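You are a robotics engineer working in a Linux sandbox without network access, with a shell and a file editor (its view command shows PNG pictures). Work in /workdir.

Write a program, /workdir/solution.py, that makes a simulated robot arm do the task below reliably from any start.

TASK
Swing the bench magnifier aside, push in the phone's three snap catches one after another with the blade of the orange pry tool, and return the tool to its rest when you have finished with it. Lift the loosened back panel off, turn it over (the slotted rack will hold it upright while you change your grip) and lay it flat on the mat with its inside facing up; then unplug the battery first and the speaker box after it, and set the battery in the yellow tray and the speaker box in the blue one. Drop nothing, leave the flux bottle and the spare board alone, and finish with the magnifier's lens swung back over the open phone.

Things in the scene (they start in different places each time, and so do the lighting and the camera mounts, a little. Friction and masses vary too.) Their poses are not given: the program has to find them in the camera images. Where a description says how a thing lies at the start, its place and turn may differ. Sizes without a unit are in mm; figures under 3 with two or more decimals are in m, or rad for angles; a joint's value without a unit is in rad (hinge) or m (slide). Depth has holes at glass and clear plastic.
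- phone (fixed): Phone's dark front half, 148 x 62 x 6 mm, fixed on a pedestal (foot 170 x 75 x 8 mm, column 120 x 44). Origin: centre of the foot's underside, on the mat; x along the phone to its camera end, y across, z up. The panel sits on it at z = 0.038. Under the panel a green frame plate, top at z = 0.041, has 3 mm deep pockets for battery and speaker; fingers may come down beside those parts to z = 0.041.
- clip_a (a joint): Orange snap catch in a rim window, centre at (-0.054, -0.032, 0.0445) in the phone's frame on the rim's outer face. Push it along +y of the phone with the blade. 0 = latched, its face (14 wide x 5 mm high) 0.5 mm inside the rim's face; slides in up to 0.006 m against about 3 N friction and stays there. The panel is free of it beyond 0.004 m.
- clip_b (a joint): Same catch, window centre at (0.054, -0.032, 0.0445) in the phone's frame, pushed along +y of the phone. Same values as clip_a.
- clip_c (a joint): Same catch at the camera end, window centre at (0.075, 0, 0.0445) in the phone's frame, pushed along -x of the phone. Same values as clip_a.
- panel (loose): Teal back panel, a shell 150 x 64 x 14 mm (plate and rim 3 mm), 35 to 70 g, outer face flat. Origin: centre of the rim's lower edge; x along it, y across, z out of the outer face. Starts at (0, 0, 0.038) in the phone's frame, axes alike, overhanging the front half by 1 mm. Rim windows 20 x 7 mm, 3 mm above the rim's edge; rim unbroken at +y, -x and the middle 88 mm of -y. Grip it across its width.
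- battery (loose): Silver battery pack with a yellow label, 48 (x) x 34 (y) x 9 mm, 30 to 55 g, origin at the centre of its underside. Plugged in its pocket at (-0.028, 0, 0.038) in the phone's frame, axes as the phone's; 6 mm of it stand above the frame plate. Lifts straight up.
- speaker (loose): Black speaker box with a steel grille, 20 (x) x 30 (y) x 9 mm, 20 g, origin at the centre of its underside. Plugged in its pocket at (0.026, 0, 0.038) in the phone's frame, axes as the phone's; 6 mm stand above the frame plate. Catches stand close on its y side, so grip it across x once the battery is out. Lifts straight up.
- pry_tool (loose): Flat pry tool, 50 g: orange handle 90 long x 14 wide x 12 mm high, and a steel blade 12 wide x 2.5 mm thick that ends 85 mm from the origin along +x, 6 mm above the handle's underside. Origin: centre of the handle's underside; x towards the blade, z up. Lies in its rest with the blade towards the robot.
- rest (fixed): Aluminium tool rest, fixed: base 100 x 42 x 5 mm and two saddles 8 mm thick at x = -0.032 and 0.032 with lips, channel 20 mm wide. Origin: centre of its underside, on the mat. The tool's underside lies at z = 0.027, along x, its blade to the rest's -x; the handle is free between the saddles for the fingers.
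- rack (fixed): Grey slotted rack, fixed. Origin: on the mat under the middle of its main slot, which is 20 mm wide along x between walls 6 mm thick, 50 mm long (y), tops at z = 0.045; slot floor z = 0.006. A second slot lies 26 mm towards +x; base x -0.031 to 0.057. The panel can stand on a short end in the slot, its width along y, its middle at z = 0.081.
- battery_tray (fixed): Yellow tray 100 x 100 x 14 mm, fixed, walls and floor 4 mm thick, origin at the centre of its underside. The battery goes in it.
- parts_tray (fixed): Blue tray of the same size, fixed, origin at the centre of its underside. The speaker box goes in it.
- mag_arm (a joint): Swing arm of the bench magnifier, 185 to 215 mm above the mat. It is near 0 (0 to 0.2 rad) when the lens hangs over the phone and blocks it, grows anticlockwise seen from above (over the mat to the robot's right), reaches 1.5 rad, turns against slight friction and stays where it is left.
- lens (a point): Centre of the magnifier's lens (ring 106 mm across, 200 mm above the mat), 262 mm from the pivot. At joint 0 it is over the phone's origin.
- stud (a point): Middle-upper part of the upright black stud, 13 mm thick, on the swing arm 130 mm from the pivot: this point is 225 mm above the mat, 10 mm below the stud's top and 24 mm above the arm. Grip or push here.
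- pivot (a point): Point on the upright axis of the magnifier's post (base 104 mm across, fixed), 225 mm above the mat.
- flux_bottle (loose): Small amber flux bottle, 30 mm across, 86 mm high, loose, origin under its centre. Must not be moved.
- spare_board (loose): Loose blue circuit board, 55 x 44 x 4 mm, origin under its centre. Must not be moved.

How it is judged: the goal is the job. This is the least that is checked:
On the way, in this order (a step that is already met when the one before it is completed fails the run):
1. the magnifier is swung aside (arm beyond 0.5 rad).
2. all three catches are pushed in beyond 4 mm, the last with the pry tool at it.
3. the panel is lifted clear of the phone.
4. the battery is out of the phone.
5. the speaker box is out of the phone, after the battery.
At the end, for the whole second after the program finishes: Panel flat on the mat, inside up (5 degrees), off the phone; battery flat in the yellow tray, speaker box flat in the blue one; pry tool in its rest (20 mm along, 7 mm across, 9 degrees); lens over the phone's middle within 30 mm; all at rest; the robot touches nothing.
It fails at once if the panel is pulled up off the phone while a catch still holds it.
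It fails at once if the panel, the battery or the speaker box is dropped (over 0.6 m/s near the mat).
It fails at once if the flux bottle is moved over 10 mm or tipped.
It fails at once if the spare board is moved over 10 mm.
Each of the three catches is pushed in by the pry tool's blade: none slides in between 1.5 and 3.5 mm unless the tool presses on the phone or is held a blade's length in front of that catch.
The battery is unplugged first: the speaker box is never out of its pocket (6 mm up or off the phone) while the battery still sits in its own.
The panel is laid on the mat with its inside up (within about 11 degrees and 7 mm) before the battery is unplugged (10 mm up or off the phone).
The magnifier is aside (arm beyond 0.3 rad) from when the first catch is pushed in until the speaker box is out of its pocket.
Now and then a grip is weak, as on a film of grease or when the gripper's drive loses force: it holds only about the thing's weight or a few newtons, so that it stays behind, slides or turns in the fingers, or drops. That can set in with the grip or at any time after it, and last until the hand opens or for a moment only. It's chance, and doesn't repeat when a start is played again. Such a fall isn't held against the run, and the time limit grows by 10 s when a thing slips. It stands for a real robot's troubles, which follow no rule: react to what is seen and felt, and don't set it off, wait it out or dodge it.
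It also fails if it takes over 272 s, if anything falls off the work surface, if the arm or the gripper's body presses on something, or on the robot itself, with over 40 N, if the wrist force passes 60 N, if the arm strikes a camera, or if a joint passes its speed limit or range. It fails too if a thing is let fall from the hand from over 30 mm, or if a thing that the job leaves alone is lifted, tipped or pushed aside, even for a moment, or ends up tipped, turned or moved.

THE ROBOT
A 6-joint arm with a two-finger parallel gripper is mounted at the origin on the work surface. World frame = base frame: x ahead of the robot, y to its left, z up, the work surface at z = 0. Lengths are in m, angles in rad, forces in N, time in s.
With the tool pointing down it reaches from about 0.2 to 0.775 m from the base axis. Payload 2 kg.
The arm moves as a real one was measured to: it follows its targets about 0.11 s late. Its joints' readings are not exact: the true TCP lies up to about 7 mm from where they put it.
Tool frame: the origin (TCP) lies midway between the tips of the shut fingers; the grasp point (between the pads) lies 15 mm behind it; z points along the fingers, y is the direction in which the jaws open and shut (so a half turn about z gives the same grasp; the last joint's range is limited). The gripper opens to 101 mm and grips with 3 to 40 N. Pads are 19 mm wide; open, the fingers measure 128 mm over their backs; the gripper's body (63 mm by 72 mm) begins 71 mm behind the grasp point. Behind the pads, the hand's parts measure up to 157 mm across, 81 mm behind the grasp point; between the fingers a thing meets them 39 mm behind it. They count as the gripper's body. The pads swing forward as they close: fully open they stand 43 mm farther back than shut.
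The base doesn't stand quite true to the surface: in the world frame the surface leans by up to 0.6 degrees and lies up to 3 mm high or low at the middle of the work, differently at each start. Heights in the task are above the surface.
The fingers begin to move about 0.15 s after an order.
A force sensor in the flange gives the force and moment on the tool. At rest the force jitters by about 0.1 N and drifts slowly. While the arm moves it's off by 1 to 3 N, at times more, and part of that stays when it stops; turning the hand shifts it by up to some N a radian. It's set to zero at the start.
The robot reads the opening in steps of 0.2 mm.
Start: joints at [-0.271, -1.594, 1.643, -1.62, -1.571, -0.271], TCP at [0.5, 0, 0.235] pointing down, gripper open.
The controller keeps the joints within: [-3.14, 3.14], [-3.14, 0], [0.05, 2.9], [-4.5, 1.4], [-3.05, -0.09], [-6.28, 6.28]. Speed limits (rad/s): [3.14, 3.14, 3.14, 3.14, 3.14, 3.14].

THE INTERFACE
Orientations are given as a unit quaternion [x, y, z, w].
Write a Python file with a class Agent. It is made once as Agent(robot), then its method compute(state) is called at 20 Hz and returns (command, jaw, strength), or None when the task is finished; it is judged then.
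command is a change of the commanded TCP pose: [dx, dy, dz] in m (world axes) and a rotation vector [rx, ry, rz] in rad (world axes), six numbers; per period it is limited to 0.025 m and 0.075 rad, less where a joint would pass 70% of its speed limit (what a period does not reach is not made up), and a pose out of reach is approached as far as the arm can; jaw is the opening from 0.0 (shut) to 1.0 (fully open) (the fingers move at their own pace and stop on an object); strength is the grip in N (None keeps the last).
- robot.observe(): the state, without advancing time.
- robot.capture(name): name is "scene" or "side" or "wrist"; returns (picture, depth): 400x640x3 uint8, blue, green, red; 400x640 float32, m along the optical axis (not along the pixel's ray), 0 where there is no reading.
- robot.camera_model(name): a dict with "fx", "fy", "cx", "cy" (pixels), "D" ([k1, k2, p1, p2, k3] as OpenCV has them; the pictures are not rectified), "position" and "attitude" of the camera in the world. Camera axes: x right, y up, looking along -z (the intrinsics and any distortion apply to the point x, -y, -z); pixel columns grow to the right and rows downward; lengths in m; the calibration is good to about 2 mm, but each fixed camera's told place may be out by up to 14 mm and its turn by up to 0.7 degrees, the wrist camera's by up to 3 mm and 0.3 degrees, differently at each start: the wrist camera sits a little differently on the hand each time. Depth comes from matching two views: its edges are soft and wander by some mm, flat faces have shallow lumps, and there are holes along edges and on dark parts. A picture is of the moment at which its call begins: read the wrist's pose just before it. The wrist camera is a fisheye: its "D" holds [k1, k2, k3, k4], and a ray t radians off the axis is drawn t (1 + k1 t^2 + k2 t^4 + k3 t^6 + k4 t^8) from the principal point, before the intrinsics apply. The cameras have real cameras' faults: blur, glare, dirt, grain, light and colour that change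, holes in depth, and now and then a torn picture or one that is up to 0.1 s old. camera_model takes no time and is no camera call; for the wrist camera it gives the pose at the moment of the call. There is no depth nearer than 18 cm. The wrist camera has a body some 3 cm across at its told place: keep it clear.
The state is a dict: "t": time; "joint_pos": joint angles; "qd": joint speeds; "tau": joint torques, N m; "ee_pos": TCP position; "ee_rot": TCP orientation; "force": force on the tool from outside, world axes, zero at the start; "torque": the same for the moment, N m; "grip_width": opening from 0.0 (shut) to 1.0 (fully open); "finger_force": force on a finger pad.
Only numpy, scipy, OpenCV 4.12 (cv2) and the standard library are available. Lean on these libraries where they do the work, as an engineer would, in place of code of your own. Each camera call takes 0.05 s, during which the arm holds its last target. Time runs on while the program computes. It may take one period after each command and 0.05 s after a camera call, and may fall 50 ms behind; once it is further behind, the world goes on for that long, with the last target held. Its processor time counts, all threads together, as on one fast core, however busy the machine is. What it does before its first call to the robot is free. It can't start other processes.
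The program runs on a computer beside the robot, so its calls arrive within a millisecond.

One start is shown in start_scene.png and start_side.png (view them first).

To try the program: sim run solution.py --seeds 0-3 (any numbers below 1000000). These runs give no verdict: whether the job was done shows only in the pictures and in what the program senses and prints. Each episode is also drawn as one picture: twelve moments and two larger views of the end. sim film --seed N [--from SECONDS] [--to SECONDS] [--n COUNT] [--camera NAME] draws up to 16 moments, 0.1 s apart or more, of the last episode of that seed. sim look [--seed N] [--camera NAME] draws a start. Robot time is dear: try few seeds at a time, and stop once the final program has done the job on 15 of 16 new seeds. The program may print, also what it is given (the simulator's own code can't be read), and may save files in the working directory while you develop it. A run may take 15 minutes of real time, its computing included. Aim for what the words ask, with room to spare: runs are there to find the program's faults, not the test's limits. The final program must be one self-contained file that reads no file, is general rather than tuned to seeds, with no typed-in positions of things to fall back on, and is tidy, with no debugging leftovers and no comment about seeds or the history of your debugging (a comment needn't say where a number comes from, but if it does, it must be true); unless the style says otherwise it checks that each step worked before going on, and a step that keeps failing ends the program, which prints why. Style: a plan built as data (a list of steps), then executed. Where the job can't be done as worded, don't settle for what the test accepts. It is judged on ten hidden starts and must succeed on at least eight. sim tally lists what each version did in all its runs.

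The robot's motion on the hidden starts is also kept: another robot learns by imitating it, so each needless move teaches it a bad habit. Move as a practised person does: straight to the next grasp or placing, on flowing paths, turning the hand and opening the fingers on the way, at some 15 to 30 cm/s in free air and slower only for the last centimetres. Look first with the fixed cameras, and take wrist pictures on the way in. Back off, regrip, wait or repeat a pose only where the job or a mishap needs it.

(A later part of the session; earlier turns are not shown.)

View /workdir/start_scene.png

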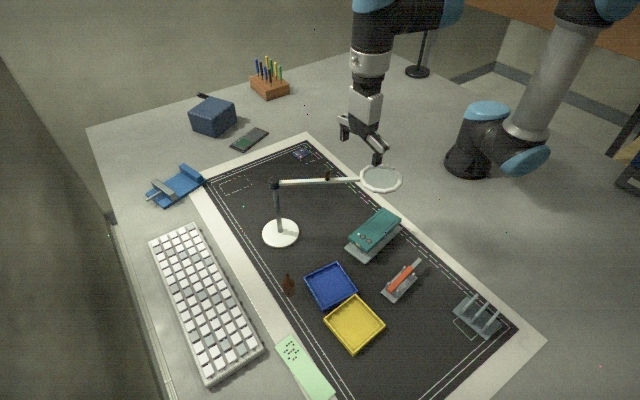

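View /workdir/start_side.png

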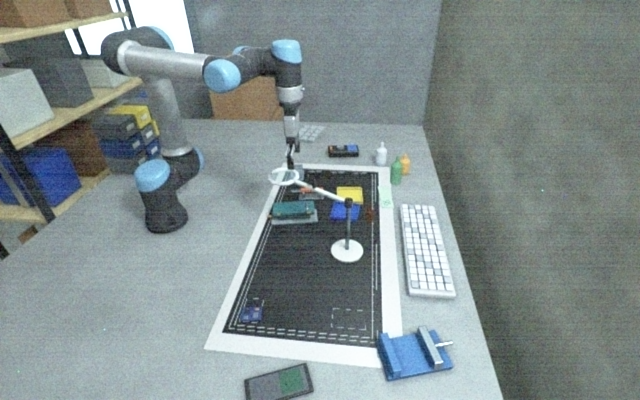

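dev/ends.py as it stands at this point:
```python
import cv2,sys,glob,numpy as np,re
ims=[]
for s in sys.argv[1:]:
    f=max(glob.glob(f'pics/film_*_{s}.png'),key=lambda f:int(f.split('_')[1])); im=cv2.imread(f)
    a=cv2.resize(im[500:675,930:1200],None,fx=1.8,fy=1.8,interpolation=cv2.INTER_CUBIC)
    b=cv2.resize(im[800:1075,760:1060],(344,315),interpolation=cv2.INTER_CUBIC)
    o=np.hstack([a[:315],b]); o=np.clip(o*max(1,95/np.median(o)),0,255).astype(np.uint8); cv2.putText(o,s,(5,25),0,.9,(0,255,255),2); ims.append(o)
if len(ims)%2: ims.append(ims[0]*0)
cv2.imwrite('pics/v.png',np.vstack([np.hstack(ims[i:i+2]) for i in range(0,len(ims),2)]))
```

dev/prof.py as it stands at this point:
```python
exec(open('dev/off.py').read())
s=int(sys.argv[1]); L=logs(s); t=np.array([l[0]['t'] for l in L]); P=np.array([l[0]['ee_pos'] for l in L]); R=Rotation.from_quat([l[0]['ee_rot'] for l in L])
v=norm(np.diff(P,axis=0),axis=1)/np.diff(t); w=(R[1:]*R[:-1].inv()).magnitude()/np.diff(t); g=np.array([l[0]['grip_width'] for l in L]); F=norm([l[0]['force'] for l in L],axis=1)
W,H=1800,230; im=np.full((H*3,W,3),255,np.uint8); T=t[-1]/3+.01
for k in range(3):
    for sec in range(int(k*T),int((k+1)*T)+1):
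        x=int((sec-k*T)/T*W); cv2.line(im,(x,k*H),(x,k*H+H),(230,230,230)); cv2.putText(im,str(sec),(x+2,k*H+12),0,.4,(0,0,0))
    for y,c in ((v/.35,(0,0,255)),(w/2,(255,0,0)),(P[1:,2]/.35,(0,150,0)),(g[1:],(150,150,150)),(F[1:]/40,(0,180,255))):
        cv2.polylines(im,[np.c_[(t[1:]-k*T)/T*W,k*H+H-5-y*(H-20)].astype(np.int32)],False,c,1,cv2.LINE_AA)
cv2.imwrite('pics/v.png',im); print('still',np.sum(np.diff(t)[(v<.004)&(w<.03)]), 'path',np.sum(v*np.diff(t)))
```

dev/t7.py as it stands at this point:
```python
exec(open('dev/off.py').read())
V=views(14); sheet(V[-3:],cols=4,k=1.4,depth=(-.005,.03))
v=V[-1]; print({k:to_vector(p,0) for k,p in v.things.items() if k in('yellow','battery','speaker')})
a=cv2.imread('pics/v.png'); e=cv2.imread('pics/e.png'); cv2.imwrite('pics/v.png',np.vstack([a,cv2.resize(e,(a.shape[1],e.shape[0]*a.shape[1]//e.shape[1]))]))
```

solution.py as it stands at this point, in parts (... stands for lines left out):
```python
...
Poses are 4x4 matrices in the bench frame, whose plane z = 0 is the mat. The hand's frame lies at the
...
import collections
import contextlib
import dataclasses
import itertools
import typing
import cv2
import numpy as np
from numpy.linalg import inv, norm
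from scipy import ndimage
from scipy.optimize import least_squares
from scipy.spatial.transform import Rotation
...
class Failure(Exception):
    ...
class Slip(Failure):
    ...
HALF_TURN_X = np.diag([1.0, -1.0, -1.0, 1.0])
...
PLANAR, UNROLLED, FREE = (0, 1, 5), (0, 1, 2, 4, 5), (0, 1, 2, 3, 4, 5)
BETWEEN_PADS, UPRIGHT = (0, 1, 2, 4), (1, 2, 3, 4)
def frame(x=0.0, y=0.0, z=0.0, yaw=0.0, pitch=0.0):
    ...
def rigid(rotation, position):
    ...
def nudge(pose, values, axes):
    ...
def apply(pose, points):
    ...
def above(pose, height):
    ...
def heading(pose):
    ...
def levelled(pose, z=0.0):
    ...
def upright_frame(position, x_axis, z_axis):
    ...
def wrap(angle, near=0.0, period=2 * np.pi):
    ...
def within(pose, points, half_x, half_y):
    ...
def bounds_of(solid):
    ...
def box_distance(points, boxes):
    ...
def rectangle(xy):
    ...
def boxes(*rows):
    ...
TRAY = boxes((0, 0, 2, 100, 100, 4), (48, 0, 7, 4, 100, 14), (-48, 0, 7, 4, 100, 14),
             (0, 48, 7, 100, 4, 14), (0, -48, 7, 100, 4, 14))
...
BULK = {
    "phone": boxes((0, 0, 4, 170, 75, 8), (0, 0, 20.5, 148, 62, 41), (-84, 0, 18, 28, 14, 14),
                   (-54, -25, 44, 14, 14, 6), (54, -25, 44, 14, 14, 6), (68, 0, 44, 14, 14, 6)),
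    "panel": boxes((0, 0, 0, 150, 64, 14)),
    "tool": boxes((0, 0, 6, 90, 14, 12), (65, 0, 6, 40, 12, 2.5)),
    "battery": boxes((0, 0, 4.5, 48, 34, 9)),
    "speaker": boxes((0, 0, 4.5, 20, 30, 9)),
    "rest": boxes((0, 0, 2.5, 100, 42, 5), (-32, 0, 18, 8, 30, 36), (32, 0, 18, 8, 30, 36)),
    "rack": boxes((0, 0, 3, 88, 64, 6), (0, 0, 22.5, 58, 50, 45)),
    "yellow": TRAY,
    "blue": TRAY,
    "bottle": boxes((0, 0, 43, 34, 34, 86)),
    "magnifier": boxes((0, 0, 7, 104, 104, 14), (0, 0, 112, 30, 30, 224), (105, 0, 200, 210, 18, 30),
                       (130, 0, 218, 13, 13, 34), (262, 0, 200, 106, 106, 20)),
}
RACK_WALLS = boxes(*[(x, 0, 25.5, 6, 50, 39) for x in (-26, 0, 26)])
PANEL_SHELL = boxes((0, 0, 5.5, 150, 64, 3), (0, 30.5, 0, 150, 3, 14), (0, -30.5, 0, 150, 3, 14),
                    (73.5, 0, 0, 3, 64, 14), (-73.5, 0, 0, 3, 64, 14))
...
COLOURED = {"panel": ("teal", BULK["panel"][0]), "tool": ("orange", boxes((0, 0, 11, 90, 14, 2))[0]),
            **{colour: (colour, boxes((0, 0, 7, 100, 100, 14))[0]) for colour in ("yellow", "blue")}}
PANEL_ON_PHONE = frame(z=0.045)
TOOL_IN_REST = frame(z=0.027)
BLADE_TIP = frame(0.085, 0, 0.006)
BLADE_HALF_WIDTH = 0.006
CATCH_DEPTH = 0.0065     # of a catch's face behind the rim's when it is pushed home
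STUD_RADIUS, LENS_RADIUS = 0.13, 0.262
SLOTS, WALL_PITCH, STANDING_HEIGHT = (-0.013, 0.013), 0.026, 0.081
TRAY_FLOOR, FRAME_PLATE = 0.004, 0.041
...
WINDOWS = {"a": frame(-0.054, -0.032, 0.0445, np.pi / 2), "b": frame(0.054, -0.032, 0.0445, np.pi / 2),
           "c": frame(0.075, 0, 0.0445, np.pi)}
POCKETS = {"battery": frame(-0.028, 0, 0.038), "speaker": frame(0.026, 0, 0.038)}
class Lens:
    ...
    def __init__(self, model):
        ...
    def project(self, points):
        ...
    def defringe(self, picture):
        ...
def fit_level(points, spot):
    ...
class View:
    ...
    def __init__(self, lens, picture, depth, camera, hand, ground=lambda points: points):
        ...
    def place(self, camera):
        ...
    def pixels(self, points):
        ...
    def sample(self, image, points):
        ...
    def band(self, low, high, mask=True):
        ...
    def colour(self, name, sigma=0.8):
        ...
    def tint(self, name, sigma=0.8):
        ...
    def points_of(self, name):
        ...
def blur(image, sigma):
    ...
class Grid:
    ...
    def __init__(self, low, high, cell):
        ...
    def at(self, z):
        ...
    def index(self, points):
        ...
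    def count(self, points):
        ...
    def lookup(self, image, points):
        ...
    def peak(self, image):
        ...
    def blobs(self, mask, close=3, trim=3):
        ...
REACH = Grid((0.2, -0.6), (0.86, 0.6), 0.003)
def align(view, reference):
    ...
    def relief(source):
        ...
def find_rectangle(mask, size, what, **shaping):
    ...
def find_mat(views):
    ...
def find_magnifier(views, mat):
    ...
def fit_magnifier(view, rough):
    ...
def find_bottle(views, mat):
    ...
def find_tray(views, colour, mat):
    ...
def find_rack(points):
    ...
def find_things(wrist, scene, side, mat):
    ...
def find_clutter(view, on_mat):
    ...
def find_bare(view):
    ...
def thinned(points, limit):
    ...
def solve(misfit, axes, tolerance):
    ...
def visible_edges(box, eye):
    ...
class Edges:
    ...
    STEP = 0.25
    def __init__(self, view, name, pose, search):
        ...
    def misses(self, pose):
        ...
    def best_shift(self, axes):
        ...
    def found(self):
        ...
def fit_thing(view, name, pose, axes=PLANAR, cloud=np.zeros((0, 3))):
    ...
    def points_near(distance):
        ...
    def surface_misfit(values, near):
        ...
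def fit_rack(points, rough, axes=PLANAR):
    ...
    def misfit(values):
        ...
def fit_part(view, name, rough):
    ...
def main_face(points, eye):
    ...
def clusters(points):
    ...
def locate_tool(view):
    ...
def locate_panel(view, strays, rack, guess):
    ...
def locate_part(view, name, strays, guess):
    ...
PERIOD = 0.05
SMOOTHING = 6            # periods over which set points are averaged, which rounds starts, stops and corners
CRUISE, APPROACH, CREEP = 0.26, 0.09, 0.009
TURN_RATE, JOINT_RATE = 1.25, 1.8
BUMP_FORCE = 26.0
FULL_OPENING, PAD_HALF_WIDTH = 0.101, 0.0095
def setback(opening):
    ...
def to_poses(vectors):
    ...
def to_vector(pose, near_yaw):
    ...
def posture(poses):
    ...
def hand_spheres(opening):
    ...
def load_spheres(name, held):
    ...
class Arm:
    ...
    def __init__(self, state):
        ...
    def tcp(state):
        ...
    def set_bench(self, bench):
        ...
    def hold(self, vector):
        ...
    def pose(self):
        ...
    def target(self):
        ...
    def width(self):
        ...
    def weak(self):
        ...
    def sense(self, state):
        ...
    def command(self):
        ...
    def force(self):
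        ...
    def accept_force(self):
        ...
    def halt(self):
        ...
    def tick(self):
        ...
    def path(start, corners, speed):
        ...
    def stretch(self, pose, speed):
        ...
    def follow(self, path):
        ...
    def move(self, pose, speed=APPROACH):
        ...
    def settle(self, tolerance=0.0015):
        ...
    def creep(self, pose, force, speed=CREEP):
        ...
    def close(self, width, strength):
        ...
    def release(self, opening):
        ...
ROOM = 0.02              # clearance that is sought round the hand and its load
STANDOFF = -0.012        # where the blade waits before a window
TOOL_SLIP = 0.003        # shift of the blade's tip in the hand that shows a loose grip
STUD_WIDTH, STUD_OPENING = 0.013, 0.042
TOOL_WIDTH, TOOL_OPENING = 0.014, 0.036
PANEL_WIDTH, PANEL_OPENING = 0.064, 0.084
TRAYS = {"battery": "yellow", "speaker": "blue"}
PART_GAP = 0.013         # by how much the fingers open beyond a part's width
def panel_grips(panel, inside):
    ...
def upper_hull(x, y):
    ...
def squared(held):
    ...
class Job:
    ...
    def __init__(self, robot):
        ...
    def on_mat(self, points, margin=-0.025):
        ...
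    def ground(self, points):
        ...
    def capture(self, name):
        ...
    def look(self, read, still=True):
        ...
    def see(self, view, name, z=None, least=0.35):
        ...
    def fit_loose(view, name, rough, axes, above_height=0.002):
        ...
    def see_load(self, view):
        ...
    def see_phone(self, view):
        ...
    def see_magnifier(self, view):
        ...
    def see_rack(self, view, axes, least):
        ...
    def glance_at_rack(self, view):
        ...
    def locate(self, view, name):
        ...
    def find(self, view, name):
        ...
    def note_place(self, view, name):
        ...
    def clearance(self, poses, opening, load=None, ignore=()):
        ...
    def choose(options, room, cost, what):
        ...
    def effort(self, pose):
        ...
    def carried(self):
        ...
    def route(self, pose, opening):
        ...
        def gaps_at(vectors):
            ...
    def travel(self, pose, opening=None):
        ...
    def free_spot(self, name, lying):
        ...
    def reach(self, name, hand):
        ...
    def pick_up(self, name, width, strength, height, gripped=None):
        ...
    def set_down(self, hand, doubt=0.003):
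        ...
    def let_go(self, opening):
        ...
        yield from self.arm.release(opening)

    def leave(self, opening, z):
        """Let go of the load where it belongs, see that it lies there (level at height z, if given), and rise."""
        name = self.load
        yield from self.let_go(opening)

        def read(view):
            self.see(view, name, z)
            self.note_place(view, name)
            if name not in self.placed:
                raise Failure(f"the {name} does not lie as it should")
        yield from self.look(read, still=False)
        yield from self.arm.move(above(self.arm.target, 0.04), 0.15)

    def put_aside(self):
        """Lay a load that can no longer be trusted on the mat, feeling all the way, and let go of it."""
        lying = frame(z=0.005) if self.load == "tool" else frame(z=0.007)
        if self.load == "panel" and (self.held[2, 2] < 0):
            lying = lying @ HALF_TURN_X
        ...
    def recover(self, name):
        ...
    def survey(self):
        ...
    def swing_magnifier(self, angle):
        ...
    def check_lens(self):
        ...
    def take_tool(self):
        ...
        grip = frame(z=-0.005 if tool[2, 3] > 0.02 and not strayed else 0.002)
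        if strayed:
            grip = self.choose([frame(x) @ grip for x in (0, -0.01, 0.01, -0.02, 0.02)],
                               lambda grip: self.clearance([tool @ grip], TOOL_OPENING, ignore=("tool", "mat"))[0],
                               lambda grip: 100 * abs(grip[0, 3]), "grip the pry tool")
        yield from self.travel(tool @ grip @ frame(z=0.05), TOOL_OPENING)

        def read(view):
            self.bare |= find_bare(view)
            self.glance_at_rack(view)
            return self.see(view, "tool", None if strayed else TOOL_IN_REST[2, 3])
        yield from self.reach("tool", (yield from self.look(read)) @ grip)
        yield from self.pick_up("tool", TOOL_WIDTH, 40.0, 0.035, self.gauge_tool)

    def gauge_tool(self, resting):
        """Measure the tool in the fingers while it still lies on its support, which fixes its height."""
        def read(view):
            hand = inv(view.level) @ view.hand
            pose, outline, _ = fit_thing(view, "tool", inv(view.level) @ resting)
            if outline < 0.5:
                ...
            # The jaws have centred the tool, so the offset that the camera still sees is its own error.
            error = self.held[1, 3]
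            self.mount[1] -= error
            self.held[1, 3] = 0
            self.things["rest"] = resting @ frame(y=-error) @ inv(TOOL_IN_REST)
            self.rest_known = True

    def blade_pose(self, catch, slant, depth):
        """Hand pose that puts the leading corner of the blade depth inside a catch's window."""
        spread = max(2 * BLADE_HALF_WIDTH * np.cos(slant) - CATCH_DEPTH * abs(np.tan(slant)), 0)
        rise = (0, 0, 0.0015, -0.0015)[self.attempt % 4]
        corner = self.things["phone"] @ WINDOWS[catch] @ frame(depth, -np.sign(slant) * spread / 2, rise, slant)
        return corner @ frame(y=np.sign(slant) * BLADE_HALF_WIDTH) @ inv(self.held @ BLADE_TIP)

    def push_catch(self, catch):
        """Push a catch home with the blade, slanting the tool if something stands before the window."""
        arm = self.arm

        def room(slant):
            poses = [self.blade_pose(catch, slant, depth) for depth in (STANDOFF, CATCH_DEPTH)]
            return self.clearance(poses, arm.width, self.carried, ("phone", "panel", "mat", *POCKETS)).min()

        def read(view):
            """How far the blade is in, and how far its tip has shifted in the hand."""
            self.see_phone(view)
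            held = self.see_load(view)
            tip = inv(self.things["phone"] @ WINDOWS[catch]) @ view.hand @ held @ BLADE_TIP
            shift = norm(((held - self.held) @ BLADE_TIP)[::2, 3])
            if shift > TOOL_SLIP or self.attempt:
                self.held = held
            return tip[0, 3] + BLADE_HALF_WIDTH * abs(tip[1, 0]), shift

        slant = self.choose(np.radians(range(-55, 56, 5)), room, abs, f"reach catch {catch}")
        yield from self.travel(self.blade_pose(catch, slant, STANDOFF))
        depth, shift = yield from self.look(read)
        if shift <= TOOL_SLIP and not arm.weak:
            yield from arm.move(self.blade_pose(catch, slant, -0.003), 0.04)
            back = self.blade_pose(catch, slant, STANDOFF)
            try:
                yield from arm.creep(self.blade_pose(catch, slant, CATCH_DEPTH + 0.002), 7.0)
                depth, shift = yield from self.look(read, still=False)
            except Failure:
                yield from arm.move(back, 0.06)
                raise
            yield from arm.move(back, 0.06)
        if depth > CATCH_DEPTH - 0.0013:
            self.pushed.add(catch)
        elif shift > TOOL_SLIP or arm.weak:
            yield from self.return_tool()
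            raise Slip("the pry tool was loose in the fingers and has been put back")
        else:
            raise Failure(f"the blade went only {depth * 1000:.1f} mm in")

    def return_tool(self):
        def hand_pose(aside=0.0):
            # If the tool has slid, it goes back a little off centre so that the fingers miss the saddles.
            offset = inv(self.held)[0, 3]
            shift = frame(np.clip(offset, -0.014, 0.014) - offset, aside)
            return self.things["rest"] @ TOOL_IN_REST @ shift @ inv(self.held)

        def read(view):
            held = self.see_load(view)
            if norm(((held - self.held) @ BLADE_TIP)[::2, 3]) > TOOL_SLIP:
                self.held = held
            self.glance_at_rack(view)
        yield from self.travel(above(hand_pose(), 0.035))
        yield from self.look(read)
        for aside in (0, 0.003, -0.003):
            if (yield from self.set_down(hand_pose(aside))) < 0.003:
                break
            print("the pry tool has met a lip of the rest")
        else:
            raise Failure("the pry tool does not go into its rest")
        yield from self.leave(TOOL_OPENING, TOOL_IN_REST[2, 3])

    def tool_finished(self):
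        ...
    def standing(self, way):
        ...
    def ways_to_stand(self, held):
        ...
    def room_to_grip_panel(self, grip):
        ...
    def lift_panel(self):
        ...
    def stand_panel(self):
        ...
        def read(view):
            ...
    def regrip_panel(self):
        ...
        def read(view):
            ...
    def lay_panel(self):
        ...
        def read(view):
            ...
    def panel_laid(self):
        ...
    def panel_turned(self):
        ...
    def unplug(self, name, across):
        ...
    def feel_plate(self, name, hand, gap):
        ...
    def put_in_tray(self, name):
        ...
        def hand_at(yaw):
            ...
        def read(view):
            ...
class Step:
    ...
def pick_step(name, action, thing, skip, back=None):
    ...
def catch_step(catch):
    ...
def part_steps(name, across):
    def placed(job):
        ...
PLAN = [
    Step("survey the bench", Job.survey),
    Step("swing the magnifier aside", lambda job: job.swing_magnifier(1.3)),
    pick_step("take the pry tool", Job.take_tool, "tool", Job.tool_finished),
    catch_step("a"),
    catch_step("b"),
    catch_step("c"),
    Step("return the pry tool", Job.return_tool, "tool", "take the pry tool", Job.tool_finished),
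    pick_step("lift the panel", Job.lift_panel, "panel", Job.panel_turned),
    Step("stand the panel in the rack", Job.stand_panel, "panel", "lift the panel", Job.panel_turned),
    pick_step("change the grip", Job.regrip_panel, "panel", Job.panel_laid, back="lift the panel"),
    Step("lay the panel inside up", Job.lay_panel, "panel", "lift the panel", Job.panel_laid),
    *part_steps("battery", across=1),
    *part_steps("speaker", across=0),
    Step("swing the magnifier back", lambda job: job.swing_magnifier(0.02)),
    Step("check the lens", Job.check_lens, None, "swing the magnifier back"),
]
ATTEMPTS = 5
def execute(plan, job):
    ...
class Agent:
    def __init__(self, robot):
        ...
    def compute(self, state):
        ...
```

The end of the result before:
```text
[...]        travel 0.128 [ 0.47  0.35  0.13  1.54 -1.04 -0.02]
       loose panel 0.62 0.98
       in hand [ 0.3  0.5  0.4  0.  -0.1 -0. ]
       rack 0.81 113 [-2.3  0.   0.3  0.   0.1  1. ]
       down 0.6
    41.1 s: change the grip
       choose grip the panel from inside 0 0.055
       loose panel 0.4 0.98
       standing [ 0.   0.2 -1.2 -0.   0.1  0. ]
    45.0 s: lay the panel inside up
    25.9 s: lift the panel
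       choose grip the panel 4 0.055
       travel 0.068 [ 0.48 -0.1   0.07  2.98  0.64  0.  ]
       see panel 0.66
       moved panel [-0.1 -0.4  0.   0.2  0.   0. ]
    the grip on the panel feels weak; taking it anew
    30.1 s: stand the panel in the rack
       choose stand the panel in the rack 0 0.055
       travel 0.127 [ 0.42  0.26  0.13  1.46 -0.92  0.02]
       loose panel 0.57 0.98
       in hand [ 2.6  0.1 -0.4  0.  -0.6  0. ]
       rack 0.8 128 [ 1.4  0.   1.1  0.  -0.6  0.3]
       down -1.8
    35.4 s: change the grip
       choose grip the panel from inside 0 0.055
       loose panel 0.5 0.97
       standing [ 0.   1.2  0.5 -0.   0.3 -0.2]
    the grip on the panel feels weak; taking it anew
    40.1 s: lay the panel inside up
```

```bash
cd /workdir; sed -n '/unplug the battery/,/unplug the speaker/p' dev/last.log | head -32; sed -n '/push catch c/,/return the pry/p' dev/last.log | head -42; python3 dev/ends.py 1000 1002 1001 1003; python3 dev/prof.py 1002 >/dev/null; cp pics/v.png pics/p.png; python3 dev/ends.py 1000 1002 1001 1003
```

View /workdir/pics/v.png

```text
    48.6 s: unplug the battery
       choose grip the battery 0 0.053
       travel 0.083 [ 0.45 -0.09  0.08 -0.07 -0.01  0.01]
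       moved battery [-0.9 -3.4  0.   0.   0.   0. ]
       height -1.7
    53.3 s: set the battery in the yellow tray
       choose reach the yellow tray 6 0.042
       travel 0.082 [ 0.66  0.07  0.04  0.   -0.    0.  ]
    53.5 s: could not set the battery in the yellow tray: the load slipped out of the fingers
       choose look for the battery 0 0.055
       travel 0.132 [ 0.38 -0.09  0.13 -0.06  0.    0.  ]
       see yellow 0.6
       see blue 0.76
       moved blue [-0.9  5.9  0.  -1.7  0.   0. ]
       place battery False [ 0.454 -0.094  0.038 -0.246 -0.006 -0.007]
       found battery [ 0.454 -0.094  0.037 -0.246 -0.006 -0.005]
    54.9 s: unplug the battery
       choose grip the battery 0 0.053
       travel 0.123 [ 0.45 -0.09  0.08 -0.07 -0.01  0.01]
       moved battery [-1.2 -0.8  0.   0.   0.   0. ]
    the grip on the battery feels weak; taking it anew
    58.5 s: set the battery in the yellow tray
       choose reach the yellow tray 6 0.042
       travel 0.082 [ 0.66  0.07  0.04  0.   -0.   -0.  ]
       see yellow 0.72
       moved yellow [-0.6  2.2  0.   1.8  0.   0. ]
       down -1.4
       moved battery [0.  0.5 0.  0.  0.  0. ]
       place battery True [0.661 0.073 0.004 0.031 0.    0.   ]
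    62.0 s: unplug the speaker
    43.6 s: unplug the battery
       choose grip the battery 1 0.044
    17.7 s: push catch c
       choose reach catch c 11 0.055
       travel 0.082 [ 0.65 -0.1   0.04  3.06  0.01  0.  ]
       see panel 0.74
       moved panel [-3.3 -0.9  0.   0.2  0.   0. ]
       loose tool 0.91 1.0
       in hand [ 0.9  0.   1.1  0.  -1.7  0. ]
       tip [-14.5  -0.6   4.1] 3.7
       travel 0.077 [0.46 0.16 0.06 2.93 0.04 0.  ]
       loose tool 0.97 0.98
       in hand [-0.7 -0.  -0.7  0.   1.5  0. ]
       rack 0.95 469 [ 0.8 -0.5  0.1  0.5 -0.   0. ]
       down 1.7
       see tool 0.83
       moved tool [-1.   0.6  0.  -1.4  0.   0. ]
       place tool True [0.456 0.164 0.027 2.915 0.    0.   ]
    23.0 s: could not push catch c: the pry tool was loose in the fingers and has been put back
    23.0 s: take the pry tool
       travel 0.072 [0.46 0.16 0.07 2.92 0.01 0.  ]
       rack 0.93 447 [-0.4  0.2  0.2 -1.1  0.   0.1]
       see tool 1.0
       moved tool [-0.2  0.   0.   0.7  0.   0. ]
    25.5 s: push catch c
       choose reach catch c 11 0.055
       travel 0.077 [ 0.65 -0.1   0.04  3.06  0.01 -0.  ]
       see panel 0.72
       moved panel [-0.4  0.2  0.  -0.3  0.   0. ]
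       loose tool 0.95 0.99
       in hand [ 1.1 -0.   0.5  0.  -0.7  0. ]
       tip [-11.1  -0.2   1.1] 1.9
       see panel 0.76
       moved panel [ 0.5 -0.2  0.  -0.   0.   0. ]
       loose tool 0.93 1.0
       in hand [ 0.7 -0.1  0.2  0.  -0.2  0. ]
       tip [ 7.  -0.3  0.6] 0.8
    29.3 s: return the pry tool
    18.2 s: push catch c
       choose reach catch c 11 0.021
       travel 0.08 [ 0.67 -0.13  0.03  2.98 -0.   -0.01]
       see panel 0.73
       moved panel [-3.3 -0.9  0.   0.3  0.   0. ]
       loose tool 0.98 1.0
```

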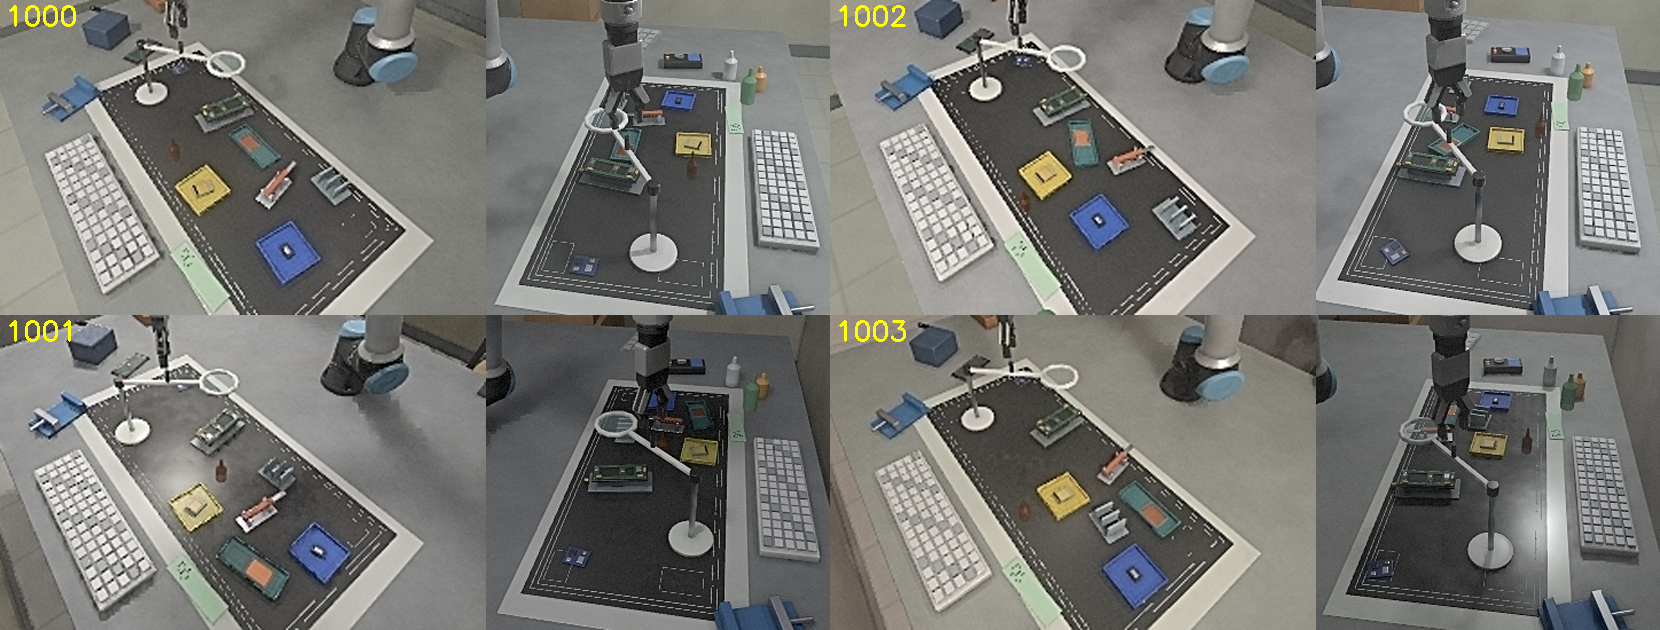

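```bash
cd /workdir; export OMP_NUM_THREADS=1; grep -h ' tip ' dev/all.log | awk '{print $NF}' | sort -n | uniq -c | awk '{printf "%s:%s ",$2,$1}'; echo; python3 - <<'E'
exec(open('dev/off.py').read())
print(min(l[0]['finger_force'] for l in logs(1002) if l[4]=='tool' and l[0]['t']<22))
ims=[]
for s in (1002,1000,27,7,12):
  V=[v for v in views(s) if v.load=='tool']
  o=[]
  for v in V:
    hand=inv(v.level)@v.hand; H=V[1].held; rough=hand@H
    P=v.points_of('orange'); p,a,b=fit_thing(v,'tool',rough,BETWEEN_PADS,P)
    loc=apply(inv(rough),P); loc=loc[box_distance(loc,BULK['tool'][:1])<.005]
    k=np.polyfit(loc[:,0],loc[:,2]-.012,1)
    o.append('%.0f: %+.1f (n%d x%.0f..%.0f plane %+.1f)'%(v.t,(inv(rough)@p@BLADE_TIP)[2,3]*1e3-6,len(loc),loc[:,0].min()*1e3,loc[:,0].max()*1e3,np.polyval(k,.085)*1e3))
    if s==1002 and v.t<21:
        z=apply(inv(rough),v.cloud)[...,2]-.012; z[~v.valid]=-1
        ims.append(cv2.resize(np.vstack([v.picture[120:260,290:360],hcol(z,-.008,.004)[120:260,290:360]]),None,fx=3.5,fy=3.5,interpolation=0))
  print(s,' | '.join(o))
cv2.imwrite('pics/v.png',np.hstack(ims))
E
```

View /workdir/pics/v.png

```text
0.0:1 0.1:9 0.2:17 0.3:13 0.4:27 0.5:19 0.6:13 0.7:10 0.8:11 0.9:10 1.0:3 1.1:12 1.2:5 1.3:2 1.5:1 1.7:1 1.9:1 2.0:2 2.4:1 2.8:1 3.4:1 3.7:3 15.3:1 
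34.44091737270355
1002 10: +0.1 (n210 x-37..-1 plane +0.1) | 13: +0.2 (n319 x-44..12 plane -0.1) | 14: -0.0 (n315 x-45..15 plane +0.4) | 16: +0.3 (n318 x-44..-1 plane +1.4) | 17: +0.5 (n313 x-45..15 plane +0.7) | 20: +3.6 (n149 x-38..-4 plane +3.2) | 21: +0.7 (n240 x-40..-0 plane +0.8) | 25: -2.7 (n115 x-38..0 plane -2.7) | 27: +1.6 (n254 x-40..-1 plane +0.9) | 29: +0.4 (n255 x-39..0 plane -0.5) | 31: -0.1 (n264 x-41..0 plane +0.1)
1000 10: +0.4 (n246 x-41..1 plane +0.1) | 13: -0.7 (n320 x-48..2 plane +2.2) | 15: +0.2 (n306 x-46..1 plane +0.7) | 16: -0.0 (n308 x-47..27 plane +0.3) | 18: +0.0 (n309 x-49..1 plane +2.1) | 20: -0.5 (n272 x-43..-0 plane -0.2) | 22: -1.2 (n272 x-42..2 plane -0.8) | 24: +0.0 (n250 x-40..2 plane -0.3)
27 9: -1.1 (n276 x-43..0 plane -1.0) | 12: -0.5 (n333 x-47..30 plane -1.6) | 14: -0.6 (n327 x-47..11 plane +0.7) | 15: -0.3 (n324 x-43..1 plane +0.1) | 17: -0.4 (n325 x-47..1 plane +0.7) | 19: -0.9 (n223 x-39..1 plane -1.2) | 21: -0.1 (n228 x-39..0 plane -0.7) | 23: -0.3 (n267 x-42..-0 plane -0.6)
7 9: -1.6 (n208 x-40..1 plane -1.3) | 12: +1.4 (n300 x-43..1 plane +1.1) | 13: -0.2 (n289 x-43..0 plane +0.4) | 15: +0.9 (n275 x-42..0 plane +0.9) | 16: +0.6 (n268 x-43..-0 plane +1.1) | 18: +0.4 (n307 x-43..1 plane +0.5) | 19: +0.8 (n308 x-44..1 plane +0.6) | 21: +0.5 (n253 x-39..1 plane -0.3)
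12 10: +0.5 (n326 x-47..-0 plane +0.9) | 12: -0.7 (n293 x-41..0 plane -1.1) | 14: +0.0 (n291 x-41..0 plane -0.4) | 15: +0.3 (n293 x-42..2 plane +0.1) | 17: +0.1 (n287 x-42..1 plane -0.0) | 19: +1.1 (n344 x-48..1 plane +1.8) | 21: +0.3 (n338 x-44..-1 plane -0.3) | 23: +0.6 (n336 x-49..-0 plane +2.2)
```

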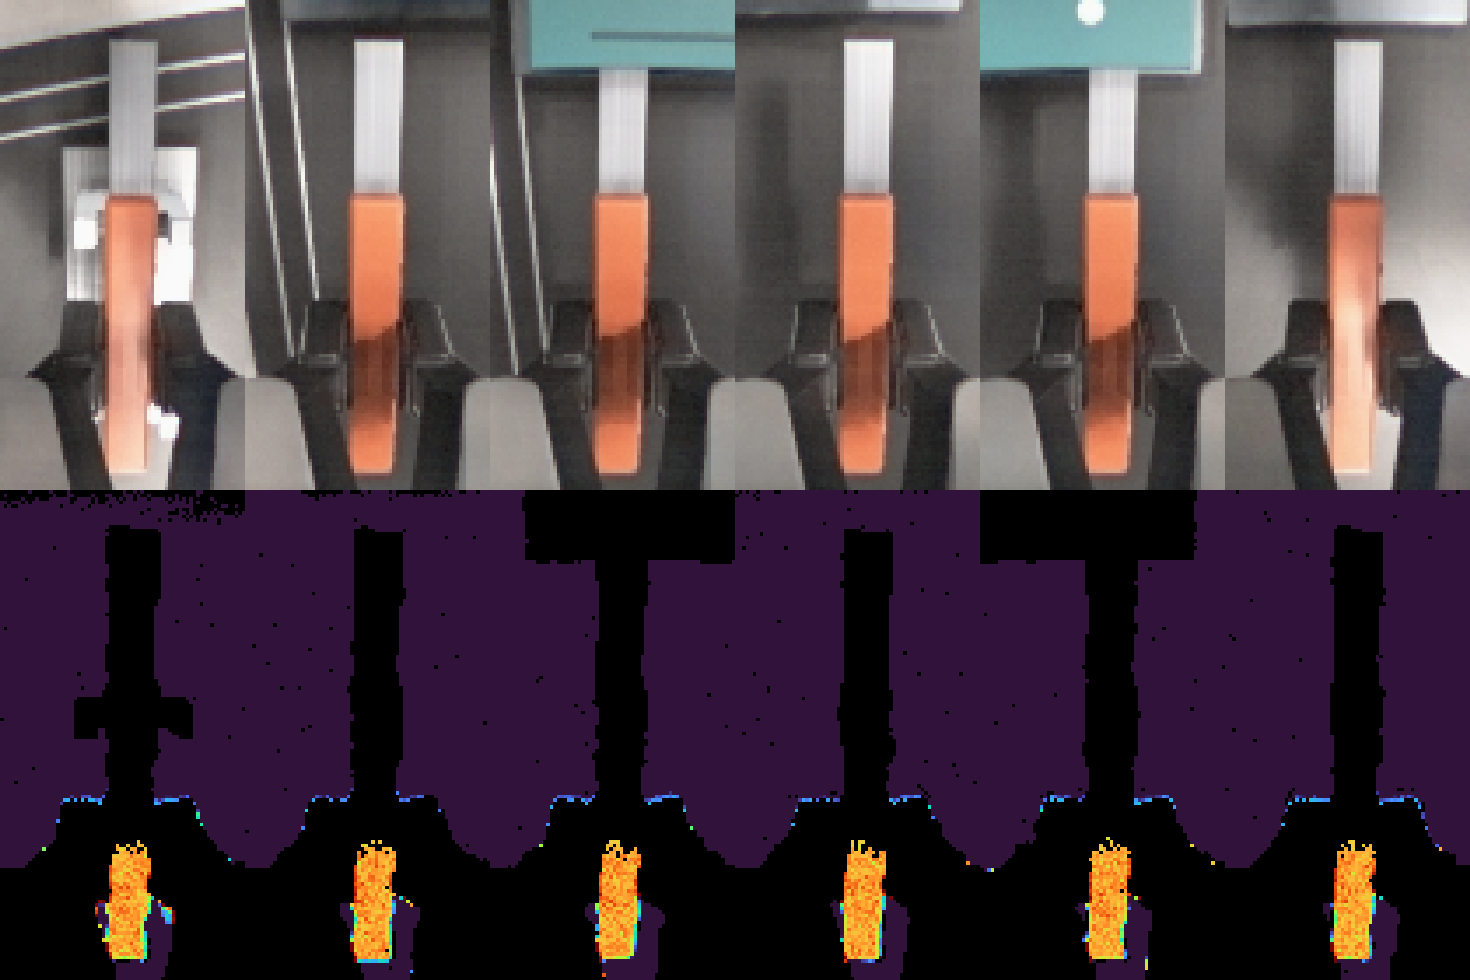

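```bash
cd /workdir; python3 - <<'E'
def rep(a,b,n=1):
    global p
    assert p.count(a)==n,(a,p.count(a))
    p=p.replace(a,b)
p=open('dev/p3.py').read()
a=p.index('        def read(view):\n            """How far the blade is in'); b=p.index('        slant = self.choose(np.radians(range(-55')
p=p[:a]+'''        def measure(still):
            """How far the blade is in, and whether the tool has slipped."""
            tool, slipped = yield from self.look_past_tool(self.see_phone, still)
            tip = inv(self.things["phone"] @ WINDOWS[catch]) @ tool @ BLADE_TIP
            print("   tip", (tip[:3, 3] * 1000).round(1), slipped)  # DEBUG
            return tip[0, 3] + BLADE_HALF_WIDTH * abs(tip[1, 0]), slipped

'''+p[b:]
rep('''        depth, shift = yield from self.look(read)
        if shift <= TOOL_SLIP and not arm.weak:''','''        depth, slipped = yield from measure(still=True)
        if not (slipped or arm.weak):''')
rep("depth, shift = yield from self.look(read, still=False)","depth, slipped = yield from measure(still=False)")
rep("elif shift > TOOL_SLIP or arm.weak:","elif slipped or arm.weak:")
rep('''        def read(view):
            held = self.see_load(view)
            if norm(((held - self.held) @ BLADE_TIP)[::2, 3]) > TOOL_SLIP:
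                self.held = held
            self.glance_at_rack(view)
        yield from self.travel(above(hand_pose(), 0.035))
        yield from self.look(read)
''','''        yield from self.travel(above(hand_pose(), 0.035))
        yield from self.look_past_tool(self.glance_at_rack, still=True)
''')
rep('''    def blade_pose(self''','''    def look_past_tool(self, see, still):
        """Show see a wrist picture; returns the pose of the tool in it and whether that has slipped in the fingers.

        The tool's tilt is hard to measure, so a slip counts only if a second picture shows it too.
        """
        def read(view):
            see(view)
            return view.hand, self.see_load(view)
        for wait in (still, False):
            hand, held = yield from self.look(read, wait)
            if norm(((held - self.held) @ BLADE_TIP)[::2, 3]) < TOOL_SLIP:
                return hand @ held, False
        self.held = held
        return hand @ held, True

    def blade_pose(self''')
rep('''@ shift @ inv(self.held)

        yield''','''@ shift @ inv(self.held)
        yield''')
rep('''    def return_tool(self):
''','''    def return_tool(self):
        """Lay the tool in its rest; if it is felt to land on a lip, try a little to either side."""
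''')
open('dev/p3.py','w').write(p)
E
cat dev/p1.py dev/p2.py dev/p3.py | grep -v '# DEBUG' > solution.py; awk 'length>120' solution.py
cat > dev/fin.sh <<'E'
cd /workdir; sim run solution.py --seeds $1 | tee -a dev/final2.log | grep -vE '^ +[0-9.]+ s: (survey|swing|take|push|return|lift|stand|change|lay|unplug|set|check)|printed:|drawn'
E
sed -n '/def look_past_tool/,/def tool_finished/p' solution.py; md5sum solution.py; bash dev/fin.sh 2000-2003; python3 dev/ends.py 2000 2001 2002 2003
```

View /workdir/pics/v.png

```text
    def look_past_tool(self, see, still):
        """Show see a wrist picture; returns the pose of the tool in it and whether that has slipped in the fingers.

        The tool's tilt is hard to measure, so a slip counts only if a second picture shows it too.
        """
        def read(view):
            see(view)
            return view.hand, self.see_load(view)
        for wait in (still, False):
            hand, held = yield from self.look(read, wait)
            if norm(((held - self.held) @ BLADE_TIP)[::2, 3]) < TOOL_SLIP:
                return hand @ held, False
        self.held = held
        return hand @ held, True

    def blade_pose(self, catch, slant, depth):
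        """Hand pose that puts the leading corner of the blade depth inside a catch's window."""
        spread = max(2 * BLADE_HALF_WIDTH * np.cos(slant) - CATCH_DEPTH * abs(np.tan(slant)), 0)
        rise = (0, 0, 0.0015, -0.0015)[self.attempt % 4]
        corner = self.things["phone"] @ WINDOWS[catch] @ frame(depth, -np.sign(slant) * spread / 2, rise, slant)
        return corner @ frame(y=np.sign(slant) * BLADE_HALF_WIDTH) @ inv(self.held @ BLADE_TIP)

    def push_catch(self, catch):
        """Push a catch home with the blade, slanting the tool if something stands before the window."""
        arm = self.arm

        def room(slant):
            poses = [self.blade_pose(catch, slant, depth) for depth in (STANDOFF, CATCH_DEPTH)]
            return self.clearance(poses, arm.width, self.carried, ("phone", "panel", "mat", *POCKETS)).min()

        def measure(still):
            """How far the blade is in, and whether the tool has slipped."""
            tool, slipped = yield from self.look_past_tool(self.see_phone, still)
            tip = inv(self.things["phone"] @ WINDOWS[catch]) @ tool @ BLADE_TIP
            return tip[0, 3] + BLADE_HALF_WIDTH * abs(tip[1, 0]), slipped

        slant = self.choose(np.radians(range(-55, 56, 5)), room, abs, f"reach catch {catch}")
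        yield from self.travel(self.blade_pose(catch, slant, STANDOFF))
        depth, slipped = yield from measure(still=True)
        if not (slipped or arm.weak):
            yield from arm.move(self.blade_pose(catch, slant, -0.003), 0.04)
            back = self.blade_pose(catch, slant, STANDOFF)
            try:
                yield from arm.creep(self.blade_pose(catch, slant, CATCH_DEPTH + 0.002), 7.0)
                depth, slipped = yield from measure(still=False)
            except Failure:
                yield from arm.move(back, 0.06)
                raise
            yield from arm.move(back, 0.06)
        if depth > CATCH_DEPTH - 0.0013:
            self.pushed.add(catch)
        elif slipped or arm.weak:
            yield from self.return_tool()
            raise Slip("the pry tool was loose in the fingers and has been put back")
        else:
            raise Failure(f"the blade went only {depth * 1000:.1f} mm in")

    def return_tool(self):
        """Lay the tool in its rest; if it is felt to land on a lip, try a little to either side."""
        def hand_pose(aside=0.0):
            # If the tool has slid, it goes back a little off centre so that the fingers miss the saddles.
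            offset = inv(self.held)[0, 3]
            shift = frame(np.clip(offset, -0.014, 0.014) - offset, aside)
            return self.things["rest"] @ TOOL_IN_REST @ shift @ inv(self.held)
        yield from self.travel(above(hand_pose(), 0.035))
        yield from self.look_past_tool(self.glance_at_rack, still=True)
        for aside in (0, 0.003, -0.003):
            if (yield from self.set_down(hand_pose(aside))) < 0.003:
                break
            print("the pry tool has met a lip of the rest")
        else:
            raise Failure("the pry tool does not go into its rest")
        yield from self.leave(TOOL_OPENING, TOOL_IN_REST[2, 3])

    def tool_finished(self):
e9e36921abac024763488dde13c9d4ab  solution.py
seed 2000: ran (66.26 s, 0.66 s of it while the program computed)
  peaks (forces smoothed over 0.04 s; joint_speed as a share of its limit): {'wrist_N': 15.54, 'joint_speed': 0.51}
    the job is done
seed 2001: ran (67.8 s, 0.75 s of it while the program computed)
  peaks (forces smoothed over 0.04 s; joint_speed as a share of its limit): {'wrist_N': 19.56, 'joint_speed': 0.49}
    the grip on the panel feels weak; taking it anew
    the grip on the panel feels weak; taking it anew
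    the job is done
seed 2002: ran (63.86 s, 0.71 s of it while the program computed)
  peaks (forces smoothed over 0.04 s; joint_speed as a share of its limit): {'wrist_N': 18.44, 'joint_speed': 0.46}
    the job is done
seed 2003: ran (60.96 s, 1.01 s of it while the program computed)
  peaks (forces smoothed over 0.04 s; joint_speed as a share of its limit): {'wrist_N': 19.69, 'joint_speed': 0.49}
    the job is done
4 run
```

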